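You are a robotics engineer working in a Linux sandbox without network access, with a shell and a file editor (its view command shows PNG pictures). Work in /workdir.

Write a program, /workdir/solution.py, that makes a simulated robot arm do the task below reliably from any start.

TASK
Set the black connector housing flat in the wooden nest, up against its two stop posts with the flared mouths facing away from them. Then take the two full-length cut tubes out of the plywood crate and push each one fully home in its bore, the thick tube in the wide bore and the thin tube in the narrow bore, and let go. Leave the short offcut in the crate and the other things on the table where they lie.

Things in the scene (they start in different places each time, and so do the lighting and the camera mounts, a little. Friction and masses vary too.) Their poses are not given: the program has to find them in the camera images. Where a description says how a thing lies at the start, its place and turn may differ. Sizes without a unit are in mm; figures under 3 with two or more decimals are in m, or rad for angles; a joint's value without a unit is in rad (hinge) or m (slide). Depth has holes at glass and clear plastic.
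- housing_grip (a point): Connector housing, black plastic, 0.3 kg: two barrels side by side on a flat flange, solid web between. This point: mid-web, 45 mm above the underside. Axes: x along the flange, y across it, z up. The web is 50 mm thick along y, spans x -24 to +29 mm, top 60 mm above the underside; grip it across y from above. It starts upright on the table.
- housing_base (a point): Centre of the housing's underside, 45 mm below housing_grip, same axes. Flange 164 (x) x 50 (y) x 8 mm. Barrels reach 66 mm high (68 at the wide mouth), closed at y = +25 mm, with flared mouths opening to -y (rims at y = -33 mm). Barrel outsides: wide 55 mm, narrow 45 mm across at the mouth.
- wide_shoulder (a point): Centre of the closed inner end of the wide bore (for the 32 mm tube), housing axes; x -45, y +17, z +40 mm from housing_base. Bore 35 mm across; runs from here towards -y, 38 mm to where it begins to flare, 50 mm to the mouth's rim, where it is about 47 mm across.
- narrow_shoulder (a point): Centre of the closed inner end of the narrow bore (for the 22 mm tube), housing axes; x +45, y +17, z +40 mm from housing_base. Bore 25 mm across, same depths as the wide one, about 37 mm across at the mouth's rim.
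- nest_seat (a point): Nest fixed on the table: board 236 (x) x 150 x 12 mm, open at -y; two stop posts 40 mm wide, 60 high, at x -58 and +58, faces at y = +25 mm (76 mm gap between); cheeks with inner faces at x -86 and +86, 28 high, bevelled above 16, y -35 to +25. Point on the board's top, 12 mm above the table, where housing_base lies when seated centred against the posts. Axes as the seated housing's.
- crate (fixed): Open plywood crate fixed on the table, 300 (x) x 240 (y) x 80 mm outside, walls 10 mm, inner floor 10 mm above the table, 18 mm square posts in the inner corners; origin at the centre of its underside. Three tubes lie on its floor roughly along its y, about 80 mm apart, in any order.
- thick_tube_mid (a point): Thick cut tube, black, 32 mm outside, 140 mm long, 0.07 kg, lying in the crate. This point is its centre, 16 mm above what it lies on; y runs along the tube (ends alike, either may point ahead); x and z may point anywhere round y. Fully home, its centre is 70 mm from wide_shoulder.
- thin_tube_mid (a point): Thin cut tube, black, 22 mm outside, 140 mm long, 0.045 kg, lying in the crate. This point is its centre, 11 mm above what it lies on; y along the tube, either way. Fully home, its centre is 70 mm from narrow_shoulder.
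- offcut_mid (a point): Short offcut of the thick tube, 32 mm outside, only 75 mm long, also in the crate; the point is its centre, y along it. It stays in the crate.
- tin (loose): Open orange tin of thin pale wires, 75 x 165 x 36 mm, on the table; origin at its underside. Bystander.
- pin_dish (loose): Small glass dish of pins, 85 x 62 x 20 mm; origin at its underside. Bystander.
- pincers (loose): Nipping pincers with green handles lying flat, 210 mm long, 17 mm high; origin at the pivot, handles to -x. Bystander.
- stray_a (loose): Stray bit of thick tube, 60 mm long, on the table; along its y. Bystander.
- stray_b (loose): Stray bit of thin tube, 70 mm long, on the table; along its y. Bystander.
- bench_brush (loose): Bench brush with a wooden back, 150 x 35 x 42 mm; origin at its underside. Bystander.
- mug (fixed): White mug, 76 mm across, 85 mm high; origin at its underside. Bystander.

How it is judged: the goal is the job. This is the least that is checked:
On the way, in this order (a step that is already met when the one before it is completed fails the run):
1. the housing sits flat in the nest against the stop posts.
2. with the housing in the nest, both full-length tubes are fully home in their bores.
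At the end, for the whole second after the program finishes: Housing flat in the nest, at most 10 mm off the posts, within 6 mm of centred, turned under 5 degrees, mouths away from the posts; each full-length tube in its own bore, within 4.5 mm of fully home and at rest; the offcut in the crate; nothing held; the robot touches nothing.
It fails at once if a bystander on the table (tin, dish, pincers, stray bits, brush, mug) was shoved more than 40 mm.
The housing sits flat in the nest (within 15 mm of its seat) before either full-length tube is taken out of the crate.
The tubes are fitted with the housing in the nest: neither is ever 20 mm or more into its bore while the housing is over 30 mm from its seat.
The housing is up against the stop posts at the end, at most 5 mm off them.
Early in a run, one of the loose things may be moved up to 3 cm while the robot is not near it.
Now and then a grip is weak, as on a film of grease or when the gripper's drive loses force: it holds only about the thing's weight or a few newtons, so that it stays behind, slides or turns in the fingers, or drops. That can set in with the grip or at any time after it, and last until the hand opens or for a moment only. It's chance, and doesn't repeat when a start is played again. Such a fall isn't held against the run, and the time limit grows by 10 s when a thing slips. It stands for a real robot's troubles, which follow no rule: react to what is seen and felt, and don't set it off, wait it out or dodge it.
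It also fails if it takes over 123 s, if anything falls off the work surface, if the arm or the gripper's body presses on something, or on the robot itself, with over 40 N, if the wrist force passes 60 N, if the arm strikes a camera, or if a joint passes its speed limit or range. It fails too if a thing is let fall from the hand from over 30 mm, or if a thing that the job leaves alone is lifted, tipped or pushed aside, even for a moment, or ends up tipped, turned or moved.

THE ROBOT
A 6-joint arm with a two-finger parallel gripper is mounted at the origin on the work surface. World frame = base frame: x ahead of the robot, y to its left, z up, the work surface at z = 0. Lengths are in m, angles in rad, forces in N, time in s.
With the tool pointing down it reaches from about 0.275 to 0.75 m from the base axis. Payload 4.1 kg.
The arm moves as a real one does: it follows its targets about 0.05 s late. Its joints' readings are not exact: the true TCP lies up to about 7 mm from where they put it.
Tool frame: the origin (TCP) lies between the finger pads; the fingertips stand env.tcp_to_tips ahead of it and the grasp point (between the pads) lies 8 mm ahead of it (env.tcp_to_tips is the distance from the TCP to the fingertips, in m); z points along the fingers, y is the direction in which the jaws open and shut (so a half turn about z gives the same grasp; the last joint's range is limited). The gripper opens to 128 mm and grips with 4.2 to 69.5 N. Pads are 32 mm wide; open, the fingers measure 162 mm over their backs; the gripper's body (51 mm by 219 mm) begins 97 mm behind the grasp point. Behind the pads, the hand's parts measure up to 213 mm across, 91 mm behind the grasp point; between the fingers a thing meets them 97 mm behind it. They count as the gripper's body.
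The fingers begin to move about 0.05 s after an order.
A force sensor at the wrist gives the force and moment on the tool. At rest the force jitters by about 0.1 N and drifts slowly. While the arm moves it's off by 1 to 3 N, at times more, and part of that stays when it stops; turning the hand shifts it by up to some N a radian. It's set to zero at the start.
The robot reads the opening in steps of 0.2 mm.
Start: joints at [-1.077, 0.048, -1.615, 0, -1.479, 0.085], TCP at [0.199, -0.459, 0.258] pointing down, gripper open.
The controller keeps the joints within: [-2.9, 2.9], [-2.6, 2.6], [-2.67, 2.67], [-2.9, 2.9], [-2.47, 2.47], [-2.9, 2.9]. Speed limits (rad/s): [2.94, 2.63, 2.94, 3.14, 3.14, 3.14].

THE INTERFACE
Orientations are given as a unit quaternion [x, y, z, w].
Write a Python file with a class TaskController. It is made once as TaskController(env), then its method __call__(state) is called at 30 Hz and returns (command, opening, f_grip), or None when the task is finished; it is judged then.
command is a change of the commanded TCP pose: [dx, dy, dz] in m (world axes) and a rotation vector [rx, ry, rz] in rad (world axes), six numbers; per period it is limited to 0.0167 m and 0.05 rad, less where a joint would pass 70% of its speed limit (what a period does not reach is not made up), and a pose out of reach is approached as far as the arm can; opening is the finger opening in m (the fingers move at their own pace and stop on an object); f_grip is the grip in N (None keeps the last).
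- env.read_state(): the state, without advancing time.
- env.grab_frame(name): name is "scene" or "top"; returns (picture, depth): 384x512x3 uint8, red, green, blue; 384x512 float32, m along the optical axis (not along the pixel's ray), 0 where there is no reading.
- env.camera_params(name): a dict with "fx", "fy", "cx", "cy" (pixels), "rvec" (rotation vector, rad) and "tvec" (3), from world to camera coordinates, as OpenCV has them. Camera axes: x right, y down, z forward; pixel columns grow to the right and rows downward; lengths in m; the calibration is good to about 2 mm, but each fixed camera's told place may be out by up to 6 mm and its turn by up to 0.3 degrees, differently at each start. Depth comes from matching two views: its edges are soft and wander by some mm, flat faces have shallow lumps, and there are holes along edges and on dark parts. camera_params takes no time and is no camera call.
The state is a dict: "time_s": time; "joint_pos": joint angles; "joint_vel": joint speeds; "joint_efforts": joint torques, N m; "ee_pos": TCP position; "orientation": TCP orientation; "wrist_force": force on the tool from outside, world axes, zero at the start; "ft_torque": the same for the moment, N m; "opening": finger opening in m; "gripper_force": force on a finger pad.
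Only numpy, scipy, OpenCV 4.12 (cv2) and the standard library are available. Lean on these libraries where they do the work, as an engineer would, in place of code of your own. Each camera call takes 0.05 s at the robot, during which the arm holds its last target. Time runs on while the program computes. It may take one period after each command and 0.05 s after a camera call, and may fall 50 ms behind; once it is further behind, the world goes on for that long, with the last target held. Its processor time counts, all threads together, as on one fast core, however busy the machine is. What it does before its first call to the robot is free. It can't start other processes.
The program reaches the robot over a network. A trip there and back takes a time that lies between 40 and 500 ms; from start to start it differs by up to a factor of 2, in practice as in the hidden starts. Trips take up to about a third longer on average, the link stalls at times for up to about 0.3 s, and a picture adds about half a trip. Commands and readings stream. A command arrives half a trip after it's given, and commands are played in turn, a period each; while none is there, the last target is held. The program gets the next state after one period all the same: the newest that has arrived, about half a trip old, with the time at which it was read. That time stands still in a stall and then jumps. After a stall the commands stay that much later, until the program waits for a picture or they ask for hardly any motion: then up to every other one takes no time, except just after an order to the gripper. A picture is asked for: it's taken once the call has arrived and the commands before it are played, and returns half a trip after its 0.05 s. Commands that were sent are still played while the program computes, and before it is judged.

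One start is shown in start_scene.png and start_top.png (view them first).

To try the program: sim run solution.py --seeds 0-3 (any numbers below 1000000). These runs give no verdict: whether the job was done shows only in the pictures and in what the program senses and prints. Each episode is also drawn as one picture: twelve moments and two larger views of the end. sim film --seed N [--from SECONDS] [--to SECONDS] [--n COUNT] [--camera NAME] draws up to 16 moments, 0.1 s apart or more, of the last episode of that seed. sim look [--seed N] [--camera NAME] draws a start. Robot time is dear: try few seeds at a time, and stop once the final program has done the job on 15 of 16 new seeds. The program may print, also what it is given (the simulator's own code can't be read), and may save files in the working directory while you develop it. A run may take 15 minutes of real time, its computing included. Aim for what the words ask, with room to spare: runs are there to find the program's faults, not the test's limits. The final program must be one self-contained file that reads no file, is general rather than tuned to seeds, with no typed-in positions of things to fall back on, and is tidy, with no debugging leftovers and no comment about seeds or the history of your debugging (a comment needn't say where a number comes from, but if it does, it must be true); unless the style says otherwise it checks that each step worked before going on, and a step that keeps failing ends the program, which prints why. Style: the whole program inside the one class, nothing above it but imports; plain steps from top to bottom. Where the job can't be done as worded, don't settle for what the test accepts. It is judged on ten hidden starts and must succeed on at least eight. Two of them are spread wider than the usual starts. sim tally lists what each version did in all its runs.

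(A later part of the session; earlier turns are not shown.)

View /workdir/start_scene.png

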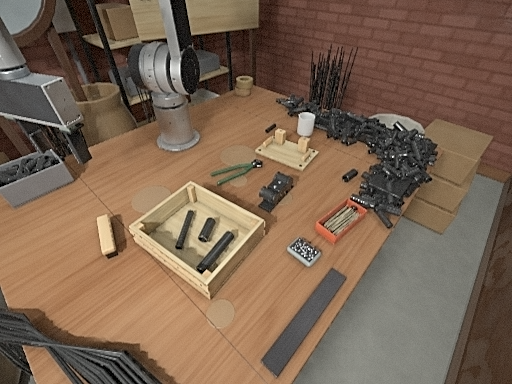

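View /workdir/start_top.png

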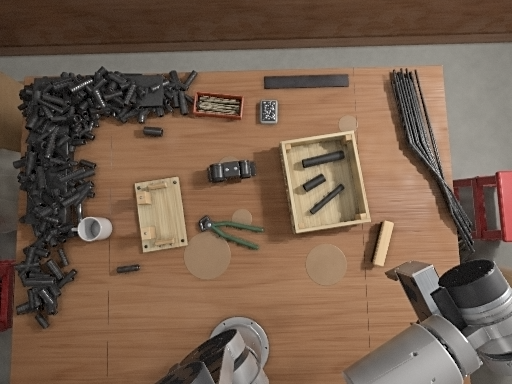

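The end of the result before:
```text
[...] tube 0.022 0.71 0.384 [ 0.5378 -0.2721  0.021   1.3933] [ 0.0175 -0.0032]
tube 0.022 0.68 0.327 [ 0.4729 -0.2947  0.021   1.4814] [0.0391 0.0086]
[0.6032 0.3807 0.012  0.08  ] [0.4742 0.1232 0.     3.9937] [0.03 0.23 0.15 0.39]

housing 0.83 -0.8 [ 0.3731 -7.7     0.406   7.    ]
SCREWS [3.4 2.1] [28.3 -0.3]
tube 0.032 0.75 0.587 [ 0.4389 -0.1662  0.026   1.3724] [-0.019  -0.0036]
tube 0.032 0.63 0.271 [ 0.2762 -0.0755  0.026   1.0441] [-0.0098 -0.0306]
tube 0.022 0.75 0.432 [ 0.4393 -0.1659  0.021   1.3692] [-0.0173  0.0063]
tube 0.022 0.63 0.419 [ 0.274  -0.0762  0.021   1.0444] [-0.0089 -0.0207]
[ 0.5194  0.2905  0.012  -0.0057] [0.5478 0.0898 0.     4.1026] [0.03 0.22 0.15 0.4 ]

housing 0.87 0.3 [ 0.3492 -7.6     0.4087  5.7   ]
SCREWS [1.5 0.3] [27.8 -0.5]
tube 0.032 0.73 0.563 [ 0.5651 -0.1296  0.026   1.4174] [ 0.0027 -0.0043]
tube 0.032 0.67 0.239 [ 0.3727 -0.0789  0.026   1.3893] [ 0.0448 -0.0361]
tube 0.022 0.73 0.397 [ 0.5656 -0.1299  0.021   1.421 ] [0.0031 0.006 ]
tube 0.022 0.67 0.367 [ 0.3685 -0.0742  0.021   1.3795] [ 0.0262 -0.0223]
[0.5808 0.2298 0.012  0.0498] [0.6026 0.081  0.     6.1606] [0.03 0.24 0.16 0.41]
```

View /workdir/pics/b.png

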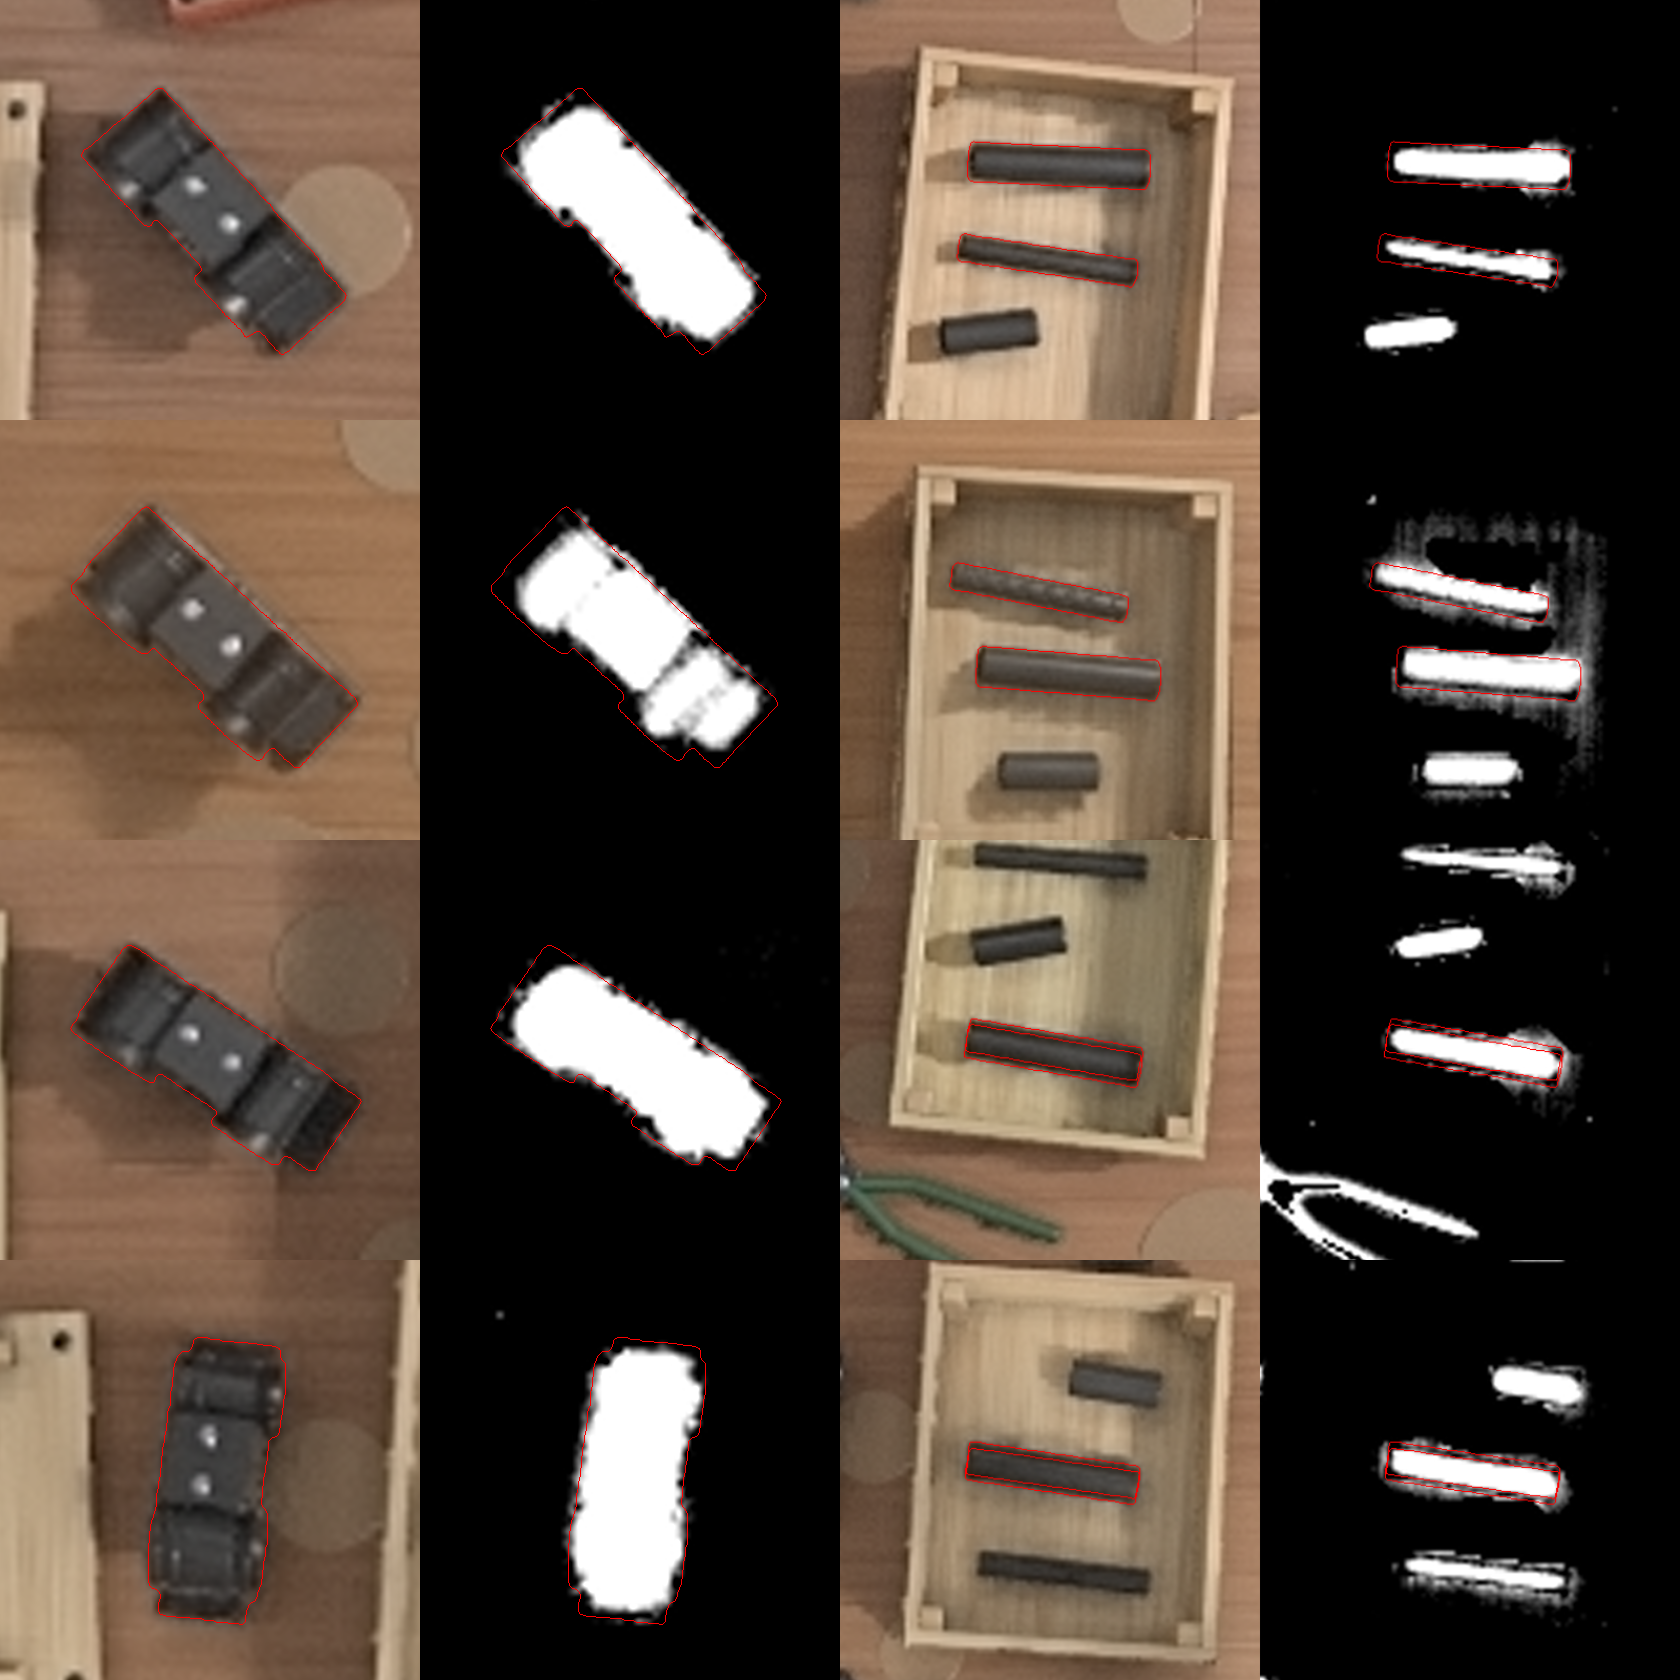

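```bash
cd /workdir; cat > solution.py <<'E'
import cv2
import numpy as np
from scipy import ndimage
from scipy.optimize import minimize
from scipy.spatial.transform import Rotation


class TaskController:
    """Seats the housing in the nest, then pushes the thick and the thin tube home in it.

    Everything is measured in the frame of the top camera, levelled on the table. Touching the nest
    ties the arm's readings to that frame. A pose is (x, y, z, yaw) or (x, y, z, yaw, pitch).
    The steps are generators that yield one command per period.
    """

    RATE = 30
    ATTEMPTS = 4

    # The hand.
    FINGER_HALF_WIDTH = 0.016
    FINGERTIP_THICKNESS = 0.013
    HOUSING_GRIP = 20.0
    TUBE_GRIP = 15.0
    WRIST_RANGE = 2.75
    LOOKOUT = np.array([0.29, -0.08, 0.27])     # here the arm is out of the top camera's way
    TRAVEL_HEIGHT = 0.135

    # The parts.
    BOARD_TOP = 0.012
    CRATE_FLOOR = 0.010
    NEST_SCREWS = np.array([[x, y, 0.001] for x in (-0.100, 0.100) for y in (-0.062, 0.062)])
    WEB_SCREWS = np.array([[-0.0118, 0, 0.061], [0.0168, 0, 0.061]])
    WEB_THICKNESS = 0.050
    BORE_HEIGHT, SHOULDER_Y, RIM_Y = 0.040, 0.017, -0.033
    TUBE_LENGTH = 0.140
    TUBES = (("thick tube", 0.032, -0.045), ("thin tube", 0.022, 0.045))    # name, diameter, x of its bore
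    GRIP_BEHIND_MIDDLE = 0.007                  # keeps the fingers clear of the mouth's rim

    # Maps of the table.
    CELL = 0.004
    MAP_ORIGIN = np.array([0.10, -0.62])
    MAP_SHAPE = (190, 310)

    def __init__(self, env):
        self.env = env
        self.tips = env.tcp_to_tips
        self.cameras = {}
        self.arm_error = np.zeros(3)            # the arm's readings less the true place of the TCP
        self.opening, self.grip = 0.0, self.HOUSING_GRIP
        self.state = self.target = self.nest = None
        self.steps = self.job()

    def __call__(self, state):
        self.state = state
        try:
            return next(self.steps, None)
        except RuntimeError as reason:
            self.say(f"giving up: {reason}")
            return None

    def say(self, text):
        print(f"{self.state['time_s']:5.1f} s: {text}")

    # ------------------------------------------------------------------ the job

    def job(self):
        self.target = np.array([*self.tcp(), self.hand_yaw(), 0.0])
        self.nest = self.find_nest(self.look("top"))
        self.align_scene_camera(self.look("scene"))
        yield from self.touch_nest()
        view = yield from self.survey()
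        view = yield from self.seat_housing(view)
        for name, diameter, bore_x in self.TUBES:
            view = yield from self.fit_tube(view, name, diameter, bore_x)
        self.say("done")

    def touch_nest(self):
        """Feel the board and two faces of a post with the shut fingers, to learn the arm's error."""
        yaw = self.reachable_yaw(self.nest[3], self.nest)
        axes = self.turn(self.nest[3]).T

        def at(x, y, tips_z):
            return [*self.place(self.nest, [x, y, tips_z + self.tips]), yaw, 0]

        def probe(direction, expected, reach, lead):
            if not (yield from self.feel(direction, reach, lead, 3.0)):
                raise RuntimeError("the nest is not where the camera saw it")
            self.shift_frame(direction * ((self.tcp() - expected[:3]) @ direction))

        yield from self.move(at(0.004, 0.035, 0.130), at(0.004, 0.035, 0.010))
        yield from probe(-axes[2], at(0, 0, 0), 0.022, 0.0016)
        yield from self.move(at(0.007, 0.035, 0.035))
        yield from probe(axes[0], at(0.038 - self.FINGER_HALF_WIDTH, 0, 0), 0.036, 0.0045)
        yield from self.move(at(0.008, 0.030, 0.035), at(0.008, -0.006, 0.035), at(0.055, -0.004, 0.035))
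        yield from probe(axes[1], at(0, 0.025 - self.FINGERTIP_THICKNESS, 0), 0.036, 0.0045)
        yield from self.move(at(0.055, -0.004, 0.040), settle=False)
        self.say(f"touched the nest; the arm reads {np.round(self.arm_error * 1000, 1)} mm off the camera")

    def survey(self):
        """Lift the empty hand, take it out of the way and look at the table."""
        above = [*self.target[:2], max(self.target[2], self.TRAVEL_HEIGHT), self.target[3], 0]
        yield from self.move(above, [*self.LOOKOUT, self.reachable_yaw(0.0, self.LOOKOUT), 0])
        return self.look("top")

    def seat_housing(self, view):
        for attempt in range(self.ATTEMPTS + 1):
            housing = self.find_housing(view)
            if self.is_seated(housing):
                self.housing = housing
                return view
            if attempt == self.ATTEMPTS:
                raise RuntimeError("the housing would not go into the nest")
            if (yield from self.pick_and_place_housing(view, housing)):
                self.say("housing set down")
            view = yield from self.survey()

    def is_seated(self, housing):
        x, y, z = self.local(self.nest, housing[:3])
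        turned = self.wrap(housing[3] - self.nest[3])
        self.say(f"housing is {x * 1000:.1f}, {y * 1000:.1f}, {z * 1000:.1f} mm and {np.degrees(turned):.1f} deg off its seat")
        return abs(x) < 0.0055 and abs(y) < 0.005 and abs(z) < 0.006 and abs(turned) < np.radians(4)

    def pick_and_place_housing(self, view, housing):
        hold = np.array([0.0025, 0, 0.053])     # the TCP in the housing's axes, midway between the mouths
        grasp = self.place(housing, hold)
        swing = self.wrap(self.nest[3] - housing[3])
        pick_yaw = self.reachable_yaw(housing[3], grasp, then=(swing, self.nest))

        def at(y, z):
            return [*self.place(self.nest, hold + [0, y, z]), pick_yaw + swing, 0]

        if not (yield from self.pick([*grasp, pick_yaw, 0], self.WEB_THICKNESS, 0.076, self.HOUSING_GRIP)):
            return False

        # Carry it no higher than need be, turn it in front of the nest and come in over the cheeks.
        front = np.array([*self.place(self.nest, [0, -0.045, 0]), housing[3] + swing])
        lift = max(self.height_on_the_way(view, housing, front) + 0.014 - self.BOARD_TOP, 0.042)
        yield from self.move([*grasp[:2], self.BOARD_TOP + lift + hold[2], pick_yaw, 0])
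        if not (yield from self.still_holds(self.WEB_THICKNESS)):
            return False
        yield from self.move(at(-0.045, lift), at(-0.007, 0.042), speed=0.25)
        if not (yield from self.still_holds(self.WEB_THICKNESS)):
            return False

        # Down onto the board, back against the posts, and let go.
        axes = self.turn(self.nest[3]).T
        yield from self.move(at(-0.007, 0.005), speed=0.06)
        yield from self.feel(-axes[2], 0.012, 0.0016, 6.0, give=[axes[0]])
        self.say(f"housing down at {np.round(1000 * (self.local(self.nest, self.tcp()) - hold), 1)}")
        yield from self.move([*(self.tcp() + 0.0008 * axes[2]), pick_yaw + swing, 0])
        yield from self.feel(axes[1], 0.014, 0.003, 6.0)
        self.say(f"housing back at {np.round(1000 * (self.local(self.nest, self.tcp()) - hold), 1)}")
        yield from self.release(0.072)
        return True

    def fit_tube(self, view, name, diameter, bore_x):
        for attempt in range(self.ATTEMPTS + 1):
            gap = self.gap_to_shoulder(view, diameter, bore_x)
            if gap is not None:
                self.say(f"{name} is {gap * 1000:.1f} mm from home")
                if gap < 0.003:
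                    return view
            if attempt == self.ATTEMPTS:
                raise RuntimeError(f"the {name} would not go home")
            if gap is None:
                yield from self.fetch_tube(view, diameter, bore_x)
            else:
                yield from self.push_tube_again(diameter, bore_x, gap)
            view = yield from self.survey()
            view = yield from self.seat_housing(view)

    def bore_point(self, bore_x, y):
        """The point on a bore's axis at y in the nest's axes."""
        return self.place(self.nest, [self.local(self.nest, self.housing[:3])[0] + bore_x, y, self.BORE_HEIGHT])

    def fetch_tube(self, view, diameter, bore_x):
        tube = self.find_tube(view, diameter)
        inward = self.nest[3] + np.pi / 2
        if abs(self.wrap(inward - tube[3])) > np.pi / 2:
            tube = tube * [1, 1, 1, 1, -1] + [0, 0, 0, np.pi, 0]
        swing = self.wrap(inward - tube[3])
        above_axis = self.tips - diameter / 2 + 0.004       # the fingertips stay just off the floor
        above_axis = max(above_axis, 0.009)
        grasp = self.place(tube, [-self.GRIP_BEHIND_MIDDLE, 0, above_axis])
        pick_yaw = self.reachable_yaw(tube[3], grasp, then=(swing, self.nest))
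        facing = np.sign(np.cos(pick_yaw - tube[3]))
        pick_pose = np.array([*grasp, pick_yaw, facing * tube[4]])
        opening = self.room_for_fingers(view, pick_pose, diameter)
        if not (yield from self.pick(pick_pose, diameter, opening, self.TUBE_GRIP)):
            return
        yield from self.move([*grasp[:2], self.TRAVEL_HEIGHT, pick_yaw, 0])
        if not (yield from self.still_holds(diameter)):
            return

        standoff = 0.010
        nose = self.TUBE_LENGTH / 2 + self.GRIP_BEHIND_MIDDLE
        start = self.bore_point(bore_x, self.RIM_Y - standoff - nose) + [0, 0, above_axis]
        yield from self.move([*start[:2], self.TRAVEL_HEIGHT, pick_yaw + swing, 0])
        if not (yield from self.still_holds(diameter)):
            return
        self.tube_in_hand(self.look("scene"), diameter, inward, above_axis)
        yield from self.move([*start, pick_yaw + swing, 0])
        yield from self.push_home(standoff + self.SHOULDER_Y - self.RIM_Y, diameter)

    def push_tube_again(self, diameter, bore_x, gap):
        """Take a tube that sticks out of its bore by its free end and push it the rest of the way."""
        grasp = self.bore_point(bore_x, self.SHOULDER_Y - gap - self.TUBE_LENGTH + 0.040) + [0, 0, 0.002]
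        yaw = self.reachable_yaw(self.nest[3] + np.pi / 2, grasp)
        if (yield from self.pick([*grasp, yaw, 0], diameter, diameter + 0.018, self.TUBE_GRIP)):
            yield from self.push_home(gap, diameter)

    def push_home(self, distance, diameter):
        """Push the held tube along its bore, giving way sideways, until it stops; then let go."""
        axes = self.turn(self.nest[3]).T
        start = self.tcp()
        stopped = yield from self.feel(axes[1], distance + 0.007, 0.006, 9.0, give=[axes[0], axes[2]])
        moved = axes @ (self.tcp() - start) - [0, distance, 0]
        self.say(f"push {'stopped' if stopped else 'ran out'} {np.round(moved * 1000, 1)} mm from the expected place")
        yield from self.release(diameter + 0.018)

    # ------------------------------------------------------------------ gripping

    def pick(self, pose, width, opening, grip):
        """Come down on a thing and shut the fingers on it; False if it is not held squarely."""
        self.opening = opening
        pose = np.array(pose)
        near = pose + [*self.turn(*pose[3:])[:, 2] * 0.040, 0, 0]
        yield from self.move([*near[:2], max(self.TRAVEL_HEIGHT, near[2]), *pose[3:]], near, settle=False)
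        yield from self.move(pose, speed=0.10)
        self.opening, self.grip = 0.0, grip
        yield from self.wait_for_fingers()
        self.say(f"gripped {self.state['opening'] * 1000:.1f} mm with {self.state['gripper_force']:.1f} N")
        if abs(self.state["opening"] - width) < 0.003:
            return True
        yield from self.release(opening)
        return False

    def still_holds(self, width):
        if self.state["opening"] > width - 0.006:
            return True
        self.say("it slipped out of the fingers")
        yield from self.release(width + 0.020)
        return False

    def release(self, opening):
        self.opening = opening
        yield from self.wait_for_fingers()

    def wait_for_fingers(self):
        """Wait until the fingers have moved and come to rest."""
        readings = [self.state]
        for _ in range(2 * self.RATE):
            yield from self.hold(1)
            readings.append(self.state)
            now = self.state
            recent = [r["opening"] for r in readings if r["time_s"] > now["time_s"] - 0.12]
            moved = abs(now["opening"] - readings[0]["opening"]) > 0.002
            if moved and len(set(r["time_s"] for r in readings[-4:])) > 2 and np.ptp(recent) < 0.0005 and len(recent) > 2:
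                return

    # ------------------------------------------------------------------ moving

    def tcp(self):
        return self.state["ee_pos"] - self.arm_error

    def hand_yaw(self):
        """The hand's yaw, counted in the same turn as its joints."""
        x_axis = Rotation.from_quat(self.state["orientation"]).as_matrix()[:, 0]
        rough = self.state["joint_pos"][0] - self.state["joint_pos"][5]
        return rough + self.wrap(np.arctan2(x_axis[1], x_axis[0]) - rough)

    def shift_frame(self, error):
        self.arm_error += error
        self.target[:3] -= error

    def reachable_yaw(self, yaw, where, then=None):
        """Of the half turns of yaw, the nearest that the last joint allows at where and, if
        then = (swing, place) is given, also after that swing at that place."""
        def strain(choice):
            stops = [(0, where)] + ([then] if then else [])
            twist = max(abs(np.arctan2(place[1], place[0]) - choice - swing) for swing, place in stops)
            return max(twist, self.WRIST_RANGE), abs(choice - self.target[3])

        return min(self.wrap(yaw) + np.pi * np.arange(-2, 3), key=strain)

    def command(self, pose):
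        """The command that takes the target to pose."""
        pose = np.array(pose, float)
        turn = Rotation.from_matrix(self.turn(*pose[3:]) @ self.turn(*self.target[3:]).T).as_rotvec()
        change, self.target = np.r_[pose[:3] - self.target[:3], turn], pose
        return change, self.opening, self.grip

    def hold(self, periods):
        for _ in range(periods):
            yield self.command(self.target)

    def move(self, *waypoints, speed=0.42, settle=True):
        """Minimum-jerk moves through waypoints, each begun just before the one before it ends."""
        poses = np.array([self.target, *waypoints], float)
        legs = np.diff(poses, axis=0)
        distance = np.linalg.norm(legs[:, :3], axis=1)
        wrist_turn = np.diff(np.arctan2(poses[:, 1], poses[:, 0]) - poses[:, 3])
        durations = np.max([1.875 * distance / speed, 1.875 * np.linalg.norm(legs[:, 3:], axis=1) / 1.35,
                            1.875 * abs(wrist_turn) / 1.7, 0.25 + 2.1 * np.sqrt(distance)], axis=0)
        starts = np.r_[0, np.cumsum(durations[:-1] - 0.25 * np.minimum(durations[:-1], durations[1:]))]
        for period in range(1, int((starts[-1] + durations[-1]) * self.RATE) + 2):
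            s = np.clip((period / self.RATE - starts) / durations, 0, 1)
            yield self.command(poses[0] + (10 * s ** 3 - 15 * s ** 4 + 6 * s ** 5) @ legs)
        if settle:
            yield from self.settle()

    def settle(self):
        """Wait until the readings show the arm at rest on its target."""
        for _ in range(int(1.5 * self.RATE)):
            yield from self.hold(1)
            error = np.linalg.norm(self.tcp() - self.target[:3])
            if error < 0.0012 and np.abs(self.state["joint_vel"]).max() < 0.02:
                return
        self.say(f"the arm rests {error * 1000:.1f} mm off its target")

    def feel(self, direction, reach, lead, limit, give=()):
        """Creep along direction until a force of limit resists (True) or reach is used up (False).

        The target never runs more than lead ahead of the last reading, which bounds the force however
        late the readings are. The hand gives way to forces along the axes in give."""
        forces = []
        for _ in range(3):
            yield from self.hold(1)
            forces.append(self.state["wrist_force"])
        zero, start, read_at = np.mean(forces, 0), self.tcp(), self.state["time_s"]
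        for _ in range(15 * self.RATE):
            force = self.state["wrist_force"] - zero
            if -force @ direction > limit:
                # Take back the lead, so that the hand only rests against what it has met.
                ahead = (self.target[:3] - self.tcp()) @ direction
                yield from self.move(self.target - [*direction * max(ahead - 0.0003, 0), 0, 0], settle=False)
                return True
            if (self.tcp() - start) @ direction > reach - 0.001:
                return False
            ahead = (self.target[:3] - self.tcp()) @ direction
            left = reach - (self.target[:3] - start) @ direction
            step = direction * np.clip(min(0.25 * (lead - ahead), left), 0, lead / 8)
            if self.state["time_s"] > read_at:
                for axis in give:
                    push = force @ axis
                    step = step + axis * np.clip(push - np.clip(push, -1.5, 1.5), -10, 10) * 8e-6
            read_at = self.state["time_s"]
            yield self.command(self.target + [*step, 0, 0])
        return False

    # ------------------------------------------------------------------ finding things

    def find_nest(self, view):
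        """Find the board and posts by their heights, then the exact pose by the four corner screws."""
        def kernel(x, y):
            posts = (abs(abs(x) - 0.058) < 0.018) & (abs(y - 0.040) < 0.014)
            board = (abs(x) < 0.080) & (abs(y) < 0.073) & ((y < 0.015) | (abs(x) < 0.028))
            return self.contrast(posts, posts | board, 2.0)

        heights = view["heights"]
        wood = np.clip(heights, 0, 0.072) * (view["black_map"] < 0.5) * (heights < 0.1)
        wood[wood < 0.006] = 0.03               # bare table must not pass for the board
        camera, model = view["camera"], self.NEST_SCREWS @ [1, 1j, 0]
        for _, x, y, yaw in self.search(wood, kernel, 0.11, np.arange(0, 360, 6), 3):
            pose = self.match_screws(view, [x, y, self.BOARD_TOP, yaw], 0.002, np.arange(-6, 7) * 0.025)
            screws = self.spot_centres(view, view["dark_spots"], self.place(pose, self.NEST_SCREWS)) @ [1, 1j, 0]
            centre, similarity = screws.mean(), np.vdot(model, screws) / np.vdot(model, model)
            if abs(centre + similarity * model - screws).max() < 0.002 and abs(abs(similarity) - 1) < 0.02:
                # The screws' spacing is a better measure of the camera's height than its depth readings.
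                scale, below = abs(similarity), camera["centre"][:2]
                camera["scale"] /= scale
                camera["centre"][2] /= scale
                return np.array([*(below + ([centre.real, centre.imag] - below) / scale),
                                 self.BOARD_TOP, np.angle(similarity)])
        raise RuntimeError("the nest was not found")

    def match_screws(self, view, pose, step, turns):
        """The pose near the given one that best puts the nest's screws on dark spots."""
        soft = cv2.GaussianBlur(view["dark_spots"], (0, 0), 1.0)
        shifts = np.mgrid[-8:9, -8:9, 0:1].reshape(3, -1).T * step
        found = []
        for turn in turns:
            screws = self.place(np.add(pose, [0, 0, 0, turn]), self.NEST_SCREWS) + shifts[:, None]
            u, v = np.moveaxis(self.project(view["camera"], screws), -1, 0)
            scores = np.sqrt(ndimage.map_coordinates(soft, [v, u], order=1)).sum(1)
            found.append((scores.max(), *shifts[scores.argmax()], turn))
        return np.add(pose, max(found)[1:])

    def align_scene_camera(self, view):
        """Shift the scene camera so that it sees the nest where the top camera does."""
        seen = self.match_screws(view, self.nest, 0.003, [0])
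        seen = self.match_screws(view, seen, 0.0005, [0])
        view["camera"]["centre"] -= seen[:3] - self.nest[:3]

    def find_housing(self, view):
        """The housing's pose; it has to be standing on its flange."""
        def kernel(x, y):
            return self.contrast((abs(x) < 0.066) & (abs(y) < 0.025), (abs(x) < 0.100) & (abs(y) < 0.052), 1.2)

        heights = view["heights"]
        tall = np.clip((heights - 0.035) / 0.015, 0, 1) * (heights < 0.11) * view["black_map"] * self.in_reach()
        _, x, y, yaw = self.search(tall, kernel, 0.115, np.arange(0, 180, 8), 1)[0]
        rough = np.array([x, y, 0, yaw])
        rough[2] = self.top_height(view, rough, (0, 0), (0.016, 0.016)) - 0.060
        if rough[2] < 0.018:
            rough[2] = 0 if rough[2] < self.BOARD_TOP / 2 else self.BOARD_TOP

        # Which way round it stands shows in its outline and in the wide barrel being the higher one.
        found = []
        for flip in (0, np.pi):
            pose, strength = self.fit_outline(view, self.housing_parts(), rough + [0, 0, 0, flip])
            wide, narrow = (self.top_height(view, pose, (x, -0.004), (0.016, 0.020)) for x in (-0.045, 0.045))
            found.append((strength + 5 * (wide - narrow), strength, pose))
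        _, strength, pose = max(found, key=lambda fit: fit[0])
        if strength < 0.2:
            raise RuntimeError("no upright housing was found")

        # The two bright screws on the web fix its place better than the glossy flanks do.
        expected = self.place(pose, self.WEB_SCREWS)
        screws = self.spot_centres(view, view["bright_spots"], expected)
        if np.linalg.norm(np.diff(screws - expected, axis=0)) < 0.003:
            pose[:3] += (screws - expected).mean(0)
        else:
            self.say("no screws")
        return pose

    def find_tube(self, view, diameter):
        """The pose (x along the axis) of the loose full-length tube of this diameter."""
        def kernel(x, y):
            return self.contrast((abs(x) < 0.066) & (abs(y) < 0.008), (abs(x) < 0.090) & (abs(y) < 0.028), 0.8)

        heights = view["heights"]
        relief = heights - ndimage.grey_opening(heights, 15)
        x, y, _ = np.moveaxis(self.local(self.nest, self.cells(0)), -1, 0)
        seated = (abs(x) < 0.085) & (y > -0.036) & (y < 0.030)
        image = np.clip((relief - 0.008) / 0.008, 0, 1) * cv2.dilate(view["black_map"], np.ones((3, 3)))
        image *= self.in_reach() & ~seated & (heights < 0.13)
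        found = []
        for _, x, y, yaw in self.search(image, kernel, 0.095, np.arange(0, 180, 6), 3):
            pose = self.rest_tube(view, np.array([x, y, 0, yaw, 0]), diameter)
            pose, strength = self.fit_outline(view, self.tube_parts(diameter), pose)
            pose = self.rest_tube(view, pose, diameter)
            floor = self.floor_beside(view, pose)
            too_low = max(floor + diameter - 0.006 - self.top_height(view, pose, (0, 0), (0.055, 0.005)), 0)
            found.append((strength - 30 * too_low, pose))
        strength, pose = max(found, key=lambda fit: fit[0])
        self.say(f"tube at {np.round(pose, 3)}, {[round(f[0], 2) for f in found]}")
        if strength < 0.25:
            raise RuntimeError(f"the {diameter * 1000:.0f} mm tube was not found")
        return pose

    def rest_tube(self, view, pose, diameter):
        """Give a tube's pose its height and pitch: flat on its floor, unless the depth shows it propped up."""
        back, front = (self.top_height(view, pose, (x, 0), (0.016, 0.005)) + 0.002 for x in (-0.042, 0.042))
        floor = self.floor_beside(view, pose)
        middle, pitch = (back + front - diameter) / 2, np.arctan2(back - front, 0.084)
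        if abs(pitch) < 0.12 and middle - diameter / 2 < floor + 0.014:
            middle, pitch = floor + diameter / 2, 0
        return np.array([*pose[:2], middle, pose[3], pitch])

    def floor_beside(self, view, pose):
        """The height of the table, or of the crate's floor or the board, beside a tube."""
        low = min(self.top_height(view, pose, (0, y), (0.045, 0.007)) for y in (-0.032, 0.032))
        if low < self.CRATE_FLOOR / 2:
            return 0.0
        return self.BOARD_TOP if np.linalg.norm(pose[:2] - self.nest[:2]) < 0.14 else self.CRATE_FLOOR

    def gap_to_shoulder(self, view, diameter, bore_x):
        """How far the tube in a bore is from fully home, by its free end; None if the bore holds no tube."""
        x = self.local(self.nest, self.housing[:3])[0] + bore_x
        ys = np.arange(-0.045, -0.175, -0.002)
        tops = np.array([self.top_height(view, self.nest, (x, y), (0.006, 0.003)) for y in ys])
        level = self.BOARD_TOP + self.BORE_HEIGHT + diameter / 2
        if np.median(tops[ys > -0.070]) < level - 0.014 or np.median(tops[(ys < -0.090) & (ys > -0.110)]) < level - 0.022:
            return None
        rough = ys[np.argmax(np.r_[tops[:-1] < level - 0.030, True] & (ys < -0.1))]
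        end_top = np.median(tops[(ys > rough + 0.010) & (ys < rough + 0.030)])

        # The camera looks at the end face from in front, so the outline ends at that face's lower edge.
        ys = rough + np.arange(0.014, -0.014, -0.0005)
        across = np.linspace(-0.2, 0.2, 5) * diameter
        line = self.place(self.nest, [[[x + dx, y, end_top - diameter + 0.002 - self.BOARD_TOP] for dx in across] for y in ys])
        u, v = np.moveaxis(self.project(view["camera"], line), -1, 0)
        profile = ndimage.map_coordinates(view["grey"], [v, u], order=1).mean(1)
        end = ys[ndimage.gaussian_filter1d(profile, 3, order=1).argmax()]
        self.say(f"end top {end_top - level:.4f} rough {rough:.4f} end {end:.4f}")
        return self.SHOULDER_Y - self.TUBE_LENGTH - end

    def tube_in_hand(self, view, diameter, heading, above_axis):
        pass

    def top_height(self, view, pose, centre, half):
        """The median height seen over a rectangle, given by its centre and half sizes in the axes of pose."""
        points = view["points"]
        points = points[(abs(points[:, 0] - pose[0]) < 0.22) & (abs(points[:, 1] - pose[1]) < 0.22)]
        inside = (abs(self.local(pose[:4], points)[:, :2] - centre) < half).all(1)
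        return np.median(points[inside, 2]) if inside.any() else 0.0

    def height_on_the_way(self, view, start, end):
        """The highest thing that the housing passes over on a straight move between two poses."""
        cells = self.cells(0)
        swept = np.zeros(self.MAP_SHAPE, bool)
        for pose in np.linspace(start, end, 14):
            swept |= (abs(self.local(pose, cells)[..., :2]) < [0.092, 0.046]).all(2)
        itself = (abs(self.local(start, cells)[..., :2] + [0, 0.004]) < [0.090, 0.042]).all(2)
        heights = view["heights"]
        return np.max(heights[swept & ~itself & (heights < 0.12)], initial=0)

    def room_for_fingers(self, view, pose, diameter):
        """The widest opening at which both fingers come down beside a tube clear of other things."""
        x, y, _ = np.moveaxis(abs(self.local(pose[:4], self.cells(0))), -1, 0)
        blocked = (view["heights"] > pose[2] - self.tips + 0.008) & (x < 0.019) & (y > diameter / 2 + 0.011)
        room = np.min(y[blocked], initial=1) - self.FINGERTIP_THICKNESS - 0.004
        return np.clip(2 * room, diameter + 0.010, diameter + 0.026)

    # ------------------------------------------------------------------ pictures

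    def look(self, name):
        """Take a picture and work out the images and table maps that things are found in."""
        picture, depth = self.env.grab_frame(name)
        if name not in self.cameras:
            self.cameras[name] = self.level_camera(name, depth)
        camera = self.cameras[name]
        points = self.cloud(camera, depth)
        picture = picture.astype(np.float32)
        red, green, blue = cv2.split(picture)
        grey = picture.mean(2)

        # Black plastic is dark and has neither the wood's warm colour nor the pincers' green.
        table = (abs(points - [0.45, 0, 0]) < [0.3, 0.5, 0.005]).all(2)
        warmth = (red - blue) / (red + blue + 20)
        black = np.clip((0.75 - warmth / np.median(warmth[table])) / 0.35, 0, 1)
        black *= (green < 1.12 * red + 3) & (cv2.medianBlur(red, 5) < 0.85 * np.median(red[table]))

        # Colour is blurred in the pictures, so outlines are fitted to the edges in brightness.
        shade = cv2.GaussianBlur(np.log(cv2.morphologyEx(red, cv2.MORPH_OPEN, np.ones((3, 3))) + 30), (0, 0), 0.7)
        dv, du = np.gradient(shade)
        steepness = np.hypot(du, dv) + 0.15
        edges = np.gradient(du / steepness, axis=1) + np.gradient(dv / steepness, axis=0)

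        surround = cv2.morphologyEx(grey, cv2.MORPH_CLOSE, np.ones((7, 7)))
        points = points[points[..., 2] > -0.03]
        heights = self.height_map(points)
        return {"camera": camera, "grey": grey, "points": points, "black": black, "edges": edges, "heights": heights,
                "black_map": cv2.remap(black, self.project(camera, self.cells(heights)).astype(np.float32),
                                       None, cv2.INTER_LINEAR),
                "dark_spots": np.clip(0.85 - grey / (surround + 1), 0, None),
                "bright_spots": np.clip(cv2.morphologyEx(grey, cv2.MORPH_TOPHAT, np.ones((5, 5))) - 25, 0, None)}

    def level_camera(self, name, depth):
        """The told calibration, tilted and raised so that the table comes out as the plane z = 0."""
        camera = dict(self.env.camera_params(name), scale=1.0)
        camera["R"] = Rotation.from_rotvec(camera["rvec"]).as_matrix()
        camera["centre"] = -camera["R"].T @ camera["tvec"]
        points = self.cloud(camera, depth)[::4, ::4].reshape(-1, 3)
        points = points[(abs(points - [0.45, 0, 0]) < [0.3, 0.5, 0.025]).all(1)]
        terms = np.c_[points[:, :2], np.ones(len(points))]
        plane = np.array([0, 0, np.median(points[:, 2])])
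        for band in (0.008, 0.005, 0.004, 0.004):
            flat = abs(terms @ plane - points[:, 2]) < band
            plane = np.linalg.lstsq(terms[flat], points[flat, 2], rcond=None)[0]
        tilt = Rotation.from_rotvec([-plane[1], plane[0], 0]).as_matrix()
        camera["R"] = camera["R"] @ tilt.T
        camera["centre"][2] = -np.mean((points[flat] - camera["centre"]) @ tilt[2])
        return camera

    def height_map(self, points):
        cells = np.rint((points[:, :2] - self.MAP_ORIGIN) / self.CELL).astype(int)
        inside = ((cells >= 0) & (cells < self.MAP_SHAPE)).all(1)
        heights = np.full(self.MAP_SHAPE, -np.inf, np.float32)
        np.maximum.at(heights, tuple(cells[inside].T), points[inside, 2].astype(np.float32))
        nearest = ndimage.distance_transform_edt(np.isinf(heights), return_distances=False, return_indices=True)
        return cv2.medianBlur(heights[tuple(nearest)], 3)

    def cells(self, z):
        """The cells of the table maps as world points at height z."""
        x, y = np.indices(self.MAP_SHAPE) * self.CELL + self.MAP_ORIGIN[:, None, None]
        return np.stack([x, y, np.zeros_like(x) + z], -1)

    def in_reach(self):
        return np.linalg.norm(self.cells(0), axis=2) < 0.83

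    def search(self, image, kernel, half, degrees, count):
        """The count best places (score, x, y, yaw) for the turned kernel(x, y) on a table map."""
        n = round(half / self.CELL)
        u, v = np.mgrid[-n:n + 1, -n:n + 1] * self.CELL
        yaws, image = np.radians(degrees), image.astype(np.float32)
        scores = np.array([cv2.filter2D(image, -1, kernel(u * cos + v * sin, v * cos - u * sin), borderType=cv2.BORDER_CONSTANT)
                           for cos, sin in zip(np.cos(yaws), np.sin(yaws))])
        best = scores.max(0)
        peaks = np.argwhere(best == ndimage.maximum_filter(best, 13))
        peaks = peaks[np.argsort(-best[tuple(peaks.T)])[:count]]
        return [(best[i, j], *(self.MAP_ORIGIN + self.CELL * np.array([i, j])), yaws[scores[:, i, j].argmax()])
                for i, j in peaks]

    @staticmethod
    def contrast(inner, outer, penalty):
        """A kernel giving the mean over inner less penalty times the mean over the rest of outer."""
        ring = outer & ~inner
        return (inner / inner.sum() - penalty * ring / ring.sum()).astype(np.float32)

    def spot_centres(self, view, spots, expected):
        """The centres of the spots seen near the expected world points, at those points' heights."""
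        camera, centres = view["camera"], []
        for point, uv in zip(expected, self.project(view["camera"], expected)):
            for _ in range(2):
                u, v = np.rint(uv).astype(int)
                uv = np.array([u - 2, v - 2]) + ndimage.center_of_mass(spots[v - 2:v + 3, u - 2:u + 3] + 1e-6)[::-1]
            ray = self.rays(camera, *uv)
            centres.append(camera["centre"] + ray * (point[2] - camera["centre"][2]) / ray[2])
        return np.array(centres)

    def fit_outline(self, view, parts, pose):
        """Shift and turn parts on the level until their outline lies on the edge of a black thing.

        Returns the pose and the mean strength of the edge along the outline."""
        camera = view["camera"]
        uv = self.project(camera, self.place(pose, np.vstack(parts)))
        corner, end = np.maximum(uv.min(0).astype(int) - 7, 0), uv.max(0).astype(int) + 8
        window = np.s_[corner[1]:end[1], corner[0]:end[0]]
        edges = view["edges"][window]
        reward = edges + 0.1 * (view["black"][window] - 0.3)
        steps = np.eye(len(pose))[[0, 1, 3]] * [[0.001], [0.001], [0.02]]

        def drawn(change):
            return self.silhouette(camera, parts, pose + change @ steps, corner, edges.shape)

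        fit = minimize(lambda change: -np.sum(drawn(change) * reward), np.zeros(3), method="Nelder-Mead",
                       options={"initial_simplex": 3 * np.eye(4, 3) - 0.75, "xatol": 0.15, "fatol": 1, "maxfev": 90})
        mask = drawn(fit.x)
        return pose + fit.x @ steps, np.sum(mask * edges) / np.hypot(*np.gradient(mask)).sum()

    def silhouette(self, camera, parts, pose, corner, shape):
        """Parts at pose as drawn into the image window of the given shape at corner (u, v)."""
        canvas = np.zeros((4 * shape[0], 4 * shape[1]), np.uint8)
        axes = self.turn(*pose[3:])
        for part in parts:
            uv = (self.project(camera, part @ axes.T + pose[:3]) - corner + 0.5) * 4 - 0.5
            cv2.fillConvexPoly(canvas, cv2.convexHull(np.rint(uv * 16).astype(np.int32)), 255, cv2.LINE_8, 4)
        return cv2.resize(canvas, shape[::-1], interpolation=cv2.INTER_AREA) / 255

    @staticmethod
    def rays(camera, u, v):
        return np.stack([(u - camera["cx"]) / camera["fx"], (v - camera["cy"]) / camera["fy"],
                         np.ones_like(u, float)], -1) @ camera["R"]

    @staticmethod
    def project(camera, points):
        seen = (points - camera["centre"]) @ camera["R"].T
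        return seen[..., :2] / seen[..., 2:] * [camera["fx"], camera["fy"]] + [camera["cx"], camera["cy"]]

    def cloud(self, camera, depth):
        v, u = np.indices(depth.shape)
        depth = np.where(depth > 0, depth * camera["scale"], np.nan)
        return camera["centre"] + self.rays(camera, u, v) * depth[..., None]

    # ------------------------------------------------------------------ shapes and frames

    def housing_parts(self):
        """The housing as convex point sets in its own axes: flange, web, barrels and their feet."""
        parts = [self.box((-0.082, 0.082), (-0.025, 0.025), (0, 0.008)),
                 self.box((-0.024, 0.029), (-0.025, 0.025), (0, 0.060))]
        for x, barrel, mouth in ((-0.045, 0.026, 0.0275), (0.045, 0.021, 0.0225)):
            parts.append(np.array([[x + u, y, self.BORE_HEIGHT + v] for y, radius in ((0.025, barrel), (self.RIM_Y, mouth))
                                   for u, v in self.circle(radius)]))
            parts.append(self.box((x - 0.015, x + 0.015), (-0.025, 0.025), (0, self.BORE_HEIGHT)))
        return parts

    def tube_parts(self, diameter):
        return [np.array([[end * self.TUBE_LENGTH / 2, u, v] for end in (-1, 1) for u, v in self.circle(diameter / 2)])]

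    @staticmethod
    def box(xs, ys, zs):
        return np.array([[x, y, z] for x in xs for y in ys for z in zs])

    @staticmethod
    def circle(radius):
        angles = np.linspace(0, 2 * np.pi, 20, endpoint=False)
        return radius * np.c_[np.cos(angles), np.sin(angles)]

    @staticmethod
    def turn(yaw, pitch=0.0):
        return Rotation.from_euler("yz", [pitch, yaw]).as_matrix()

    def place(self, pose, points):
        """World points of points given in the axes of pose."""
        return np.asarray(points) @ self.turn(*pose[3:]).T + pose[:3]

    def local(self, pose, points):
        """World points in the axes of pose."""
        return (np.asarray(points) - pose[:3]) @ self.turn(*pose[3:])

    @staticmethod
    def wrap(angle):
        return (angle + np.pi) % (2 * np.pi) - np.pi
E
cat > devtail.py <<'E'

import pickle, time, os, traceback
Base = TaskController
class Rec:
    def __init__(s, env, owner): s.e=env; s.o=owner; s.tcp_to_tips=env.tcp_to_tips; s.frames=[]; s.params={}
    def grab_frame(s, n):
        f=s.e.grab_frame(n); s.frames.append((n,f,s.e.read_state(),s.o.target.copy(),s.o.arm_error.copy())); return f
    def camera_params(s, n):
        s.params[n]=s.e.camera_params(n); return s.e.camera_params(n)
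    def read_state(s): return s.e.read_state()
class TaskController(Base):
    def __init__(s, env):
        super().__init__(Rec(env, s)); s.log=[]
    def __call__(s, st):
        try: c=super().__call__(st)
        except Exception: traceback.print_exc(); print(traceback.format_exc()); c=None
        if c is not None: c=s.inject(c)
        g=s.steps; names=[]
        while g is not None and hasattr(g,'gi_code'): names.append(g.gi_code.co_name); g=g.gi_yieldfrom
        s.names=names
        s.log.append((st,s.target.copy(),s.arm_error.copy(),'/'.join(names[1:]),c))
        if c is None:
            key='%05d'%(abs(s.env.params['top']['tvec'][0])*1e6%100000)
            print('KEY',key)
            pickle.dump(dict(log=s.log,frames=s.env.frames,params=s.env.params,nest=s.nest),open('data/run_%s.pkl'%key,'wb'))
        return c
    def inject(s,c): return c
E
cat > t2.py <<'E'
import pickle,glob,time,numpy as np
from solution import TaskController as T
np.set_printoptions(precision=4,suppress=True)
class Env:
    tcp_to_tips=.019
    def __init__(s,d,i=0):s.d=d;s.i=i
    def grab_frame(s,n):return s.d[n][s.i]
    def camera_params(s,n):return s.d[n+'_p']
for f in sorted(glob.glob('data/cap*')):
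    c=T(Env(pickle.load(open(f,'rb'))));c.state={'time_s':0}
    t=[time.time()];c.nest=c.find_nest(c.look('top'));v=c.look('scene');C=v['camera']['centre'].copy();c.align_scene_camera(v);t+=[time.time()];c.env.i=1;v=c.look('top');h=c.housing=c.find_housing(v);t+=[time.time()]
    for d in(.032,.022):c.find_tube(v,d);t+=[time.time()]
    print(c.nest,h,c.cameras['scene']['centre']-C,np.diff(t).round(2),c.height_on_the_way(v,h,np.r_[c.place(c.nest,[0,-.045,0]),h[3]+c.wrap(c.nest[3]-h[3])]))
E
OMP_NUM_THREADS=1 python3 t2.py
```

```text
  0.0 s: tube at [ 0.436 -0.35   0.026  1.356  0.   ], [np.float64(0.14), np.float64(0.57), np.float64(0.27)]
  0.0 s: tube at [ 0.518 -0.357  0.021  1.371  0.   ], [np.float64(0.6), np.float64(0.4), np.float64(0.27)]
[ 0.4312  0.1878  0.012  -0.0565] [ 0.6422 -0.001  -0.      4.2294] [ 0.0055 -0.0015  0.    ] [0.37 0.16 0.17 0.17] 0.034482382
  0.0 s: tube at [ 0.351 -0.259  0.026  1.687  0.   ], [np.float64(0.09), np.float64(0.47), np.float64(0.26)]
  0.0 s: tube at [ 0.511 -0.222  0.021  1.709  0.   ], [np.float64(0.51), np.float64(0.31), np.float64(0.22)]
[0.4317 0.2834 0.012  0.0697] [ 0.6471  0.0843 -0.      5.2095] [-0.0045  0.0045  0.    ] [0.36 0.16 0.17 0.17] 0.035453882
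  0.0 s: tube at [ 0.497 -0.327  0.026  1.448  0.   ], [np.float64(0.17), np.float64(0.59), np.float64(0.59)]
  0.0 s: tube at [ 0.572 -0.35   0.021  1.192  0.   ], [np.float64(0.57), np.float64(0.43), np.float64(0.43)]
[ 0.5565  0.3152  0.012  -0.1258] [ 0.5427  0.1356 -0.      5.9945] [0.0005 0.008  0.    ] [0.34 0.16 0.16 0.15] 0.0322871
  0.0 s: tube at [ 0.429 -0.291  0.026  1.469  0.   ], [np.float64(0.19), np.float64(0.56), np.float64(0.56)]
  0.0 s: tube at [ 0.352 -0.28   0.021  1.324  0.   ], [np.float64(0.56), np.float64(0.39), np.float64(0.39)]
[0.4047 0.3103 0.012  0.0302] [ 0.5568  0.0939 -0.      4.3935] [0.    0.007 0.   ] [0.31 0.15 0.16 0.17] 0.037100058
  0.0 s: tube at [ 0.591 -0.312  0.026  1.551  0.   ], [np.float64(0.13), np.float64(0.57), np.float64(0.13)]
  0.0 s: tube at [ 0.515 -0.305  0.021  1.448  0.   ], [np.float64(0.59), np.float64(0.39), np.float64(0.14)]
[0.556  0.2698 0.012  0.0072] [ 0.5976  0.0872 -0.      3.9143] [-0.0075 -0.0025  0.    ] [0.31 0.15 0.15 0.15] 0.035225146
  0.0 s: tube at [ 0.473 -0.294  0.026  1.506  0.   ], [np.float64(-0.08), np.float64(0.45), np.float64(0.24)]
  0.0 s: tube at [ 0.538 -0.272  0.021  1.394  0.   ], [np.float64(0.38), np.float64(0.33), np.float64(0.27)]
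[0.6032 0.3807 0.012  0.08  ] [ 0.4768  0.1202 -0.      3.9937] [-0.0045  0.0115  0.    ] [0.29 0.14 0.15 0.14] 0.033922672
  0.0 s: tube at [ 0.439 -0.166  0.026  1.372  0.   ], [np.float64(0.13), np.float64(0.59), np.float64(0.1)]
  0.0 s: tube at [ 0.595 -0.177  0.021  1.459  0.   ], [np.float64(0.6), np.float64(0.43), np.float64(0.05)]
[ 0.5194  0.2905  0.012  -0.0057] [ 0.549   0.0879 -0.      4.1026] [0.    0.002 0.   ] [0.31 0.14 0.15 0.15] 0.032985393
  0.0 s: tube at [ 0.565 -0.129  0.026  1.411  0.   ], [np.float64(0.1), np.float64(0.56), np.float64(0.18)]
  0.0 s: tube at [ 0.483 -0.138  0.021  1.451  0.   ], [np.float64(0.57), np.float64(0.39), np.float64(0.12)]
[0.5808 0.2298 0.012  0.0498] [ 0.6016  0.0815 -0.      6.1606] [0.001 0.001 0.   ] [0.31 0.15 0.15 0.15] 0.03516885
```

```bash
cd /workdir; python3 - <<'E'
s=open('solution.py').read()
a=s.index("        best = scores.max(0)");b=s.index("    @staticmethod\n    def contrast")
s=s[:a]+'''        best, found = scores.max(0), []
        for _ in range(count):
            i, j = np.unravel_index(best.argmax(), best.shape)
            found.append([*(self.MAP_ORIGIN + self.CELL * np.array([i, j])), yaws[scores[:, i, j].argmax()]])
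            cv2.circle(best, (int(j), int(i)), 6, -1, cv2.FILLED)
        return found

'''+s[b:]
s=s.replace("for _, x, y, yaw in self.search","for x, y, yaw in self.search").replace("_, x, y, yaw = self.search","x, y, yaw = self.search").replace("places (score, x, y, yaw)","places (x, y, yaw)")
open('solution.py','w').write(s)
E
cat solution.py devtail.py > dev.py; sim run dev.py --seeds 1-2
```

```text
seed 1: ran (23.3 s, 0.28 s of it while the program computed)
  peaks (forces smoothed over 0.04 s; joint_speed as a share of its limit): {'wrist_N': 1.32, 'joint_speed': 0.44}
  printed:
      6.7 s: the arm rests 2.6 mm off its target
     21.8 s: giving up: the nest is not where the camera saw it
    KEY 98096
seed 2: ran (22.98 s, 0.28 s of it while the program computed)
  peaks (forces smoothed over 0.04 s; joint_speed as a share of its limit): {'wrist_N': 1.31, 'joint_speed': 0.42}
  printed:
      6.3 s: the arm rests 2.6 mm off its target
     21.5 s: giving up: the nest is not where the camera saw it
    KEY 54951
seed 1 drawn, picture: /workdir/pics/film_11_1.png
seed 2 drawn, picture: /workdir/pics/film_11_2.png
2 run
```

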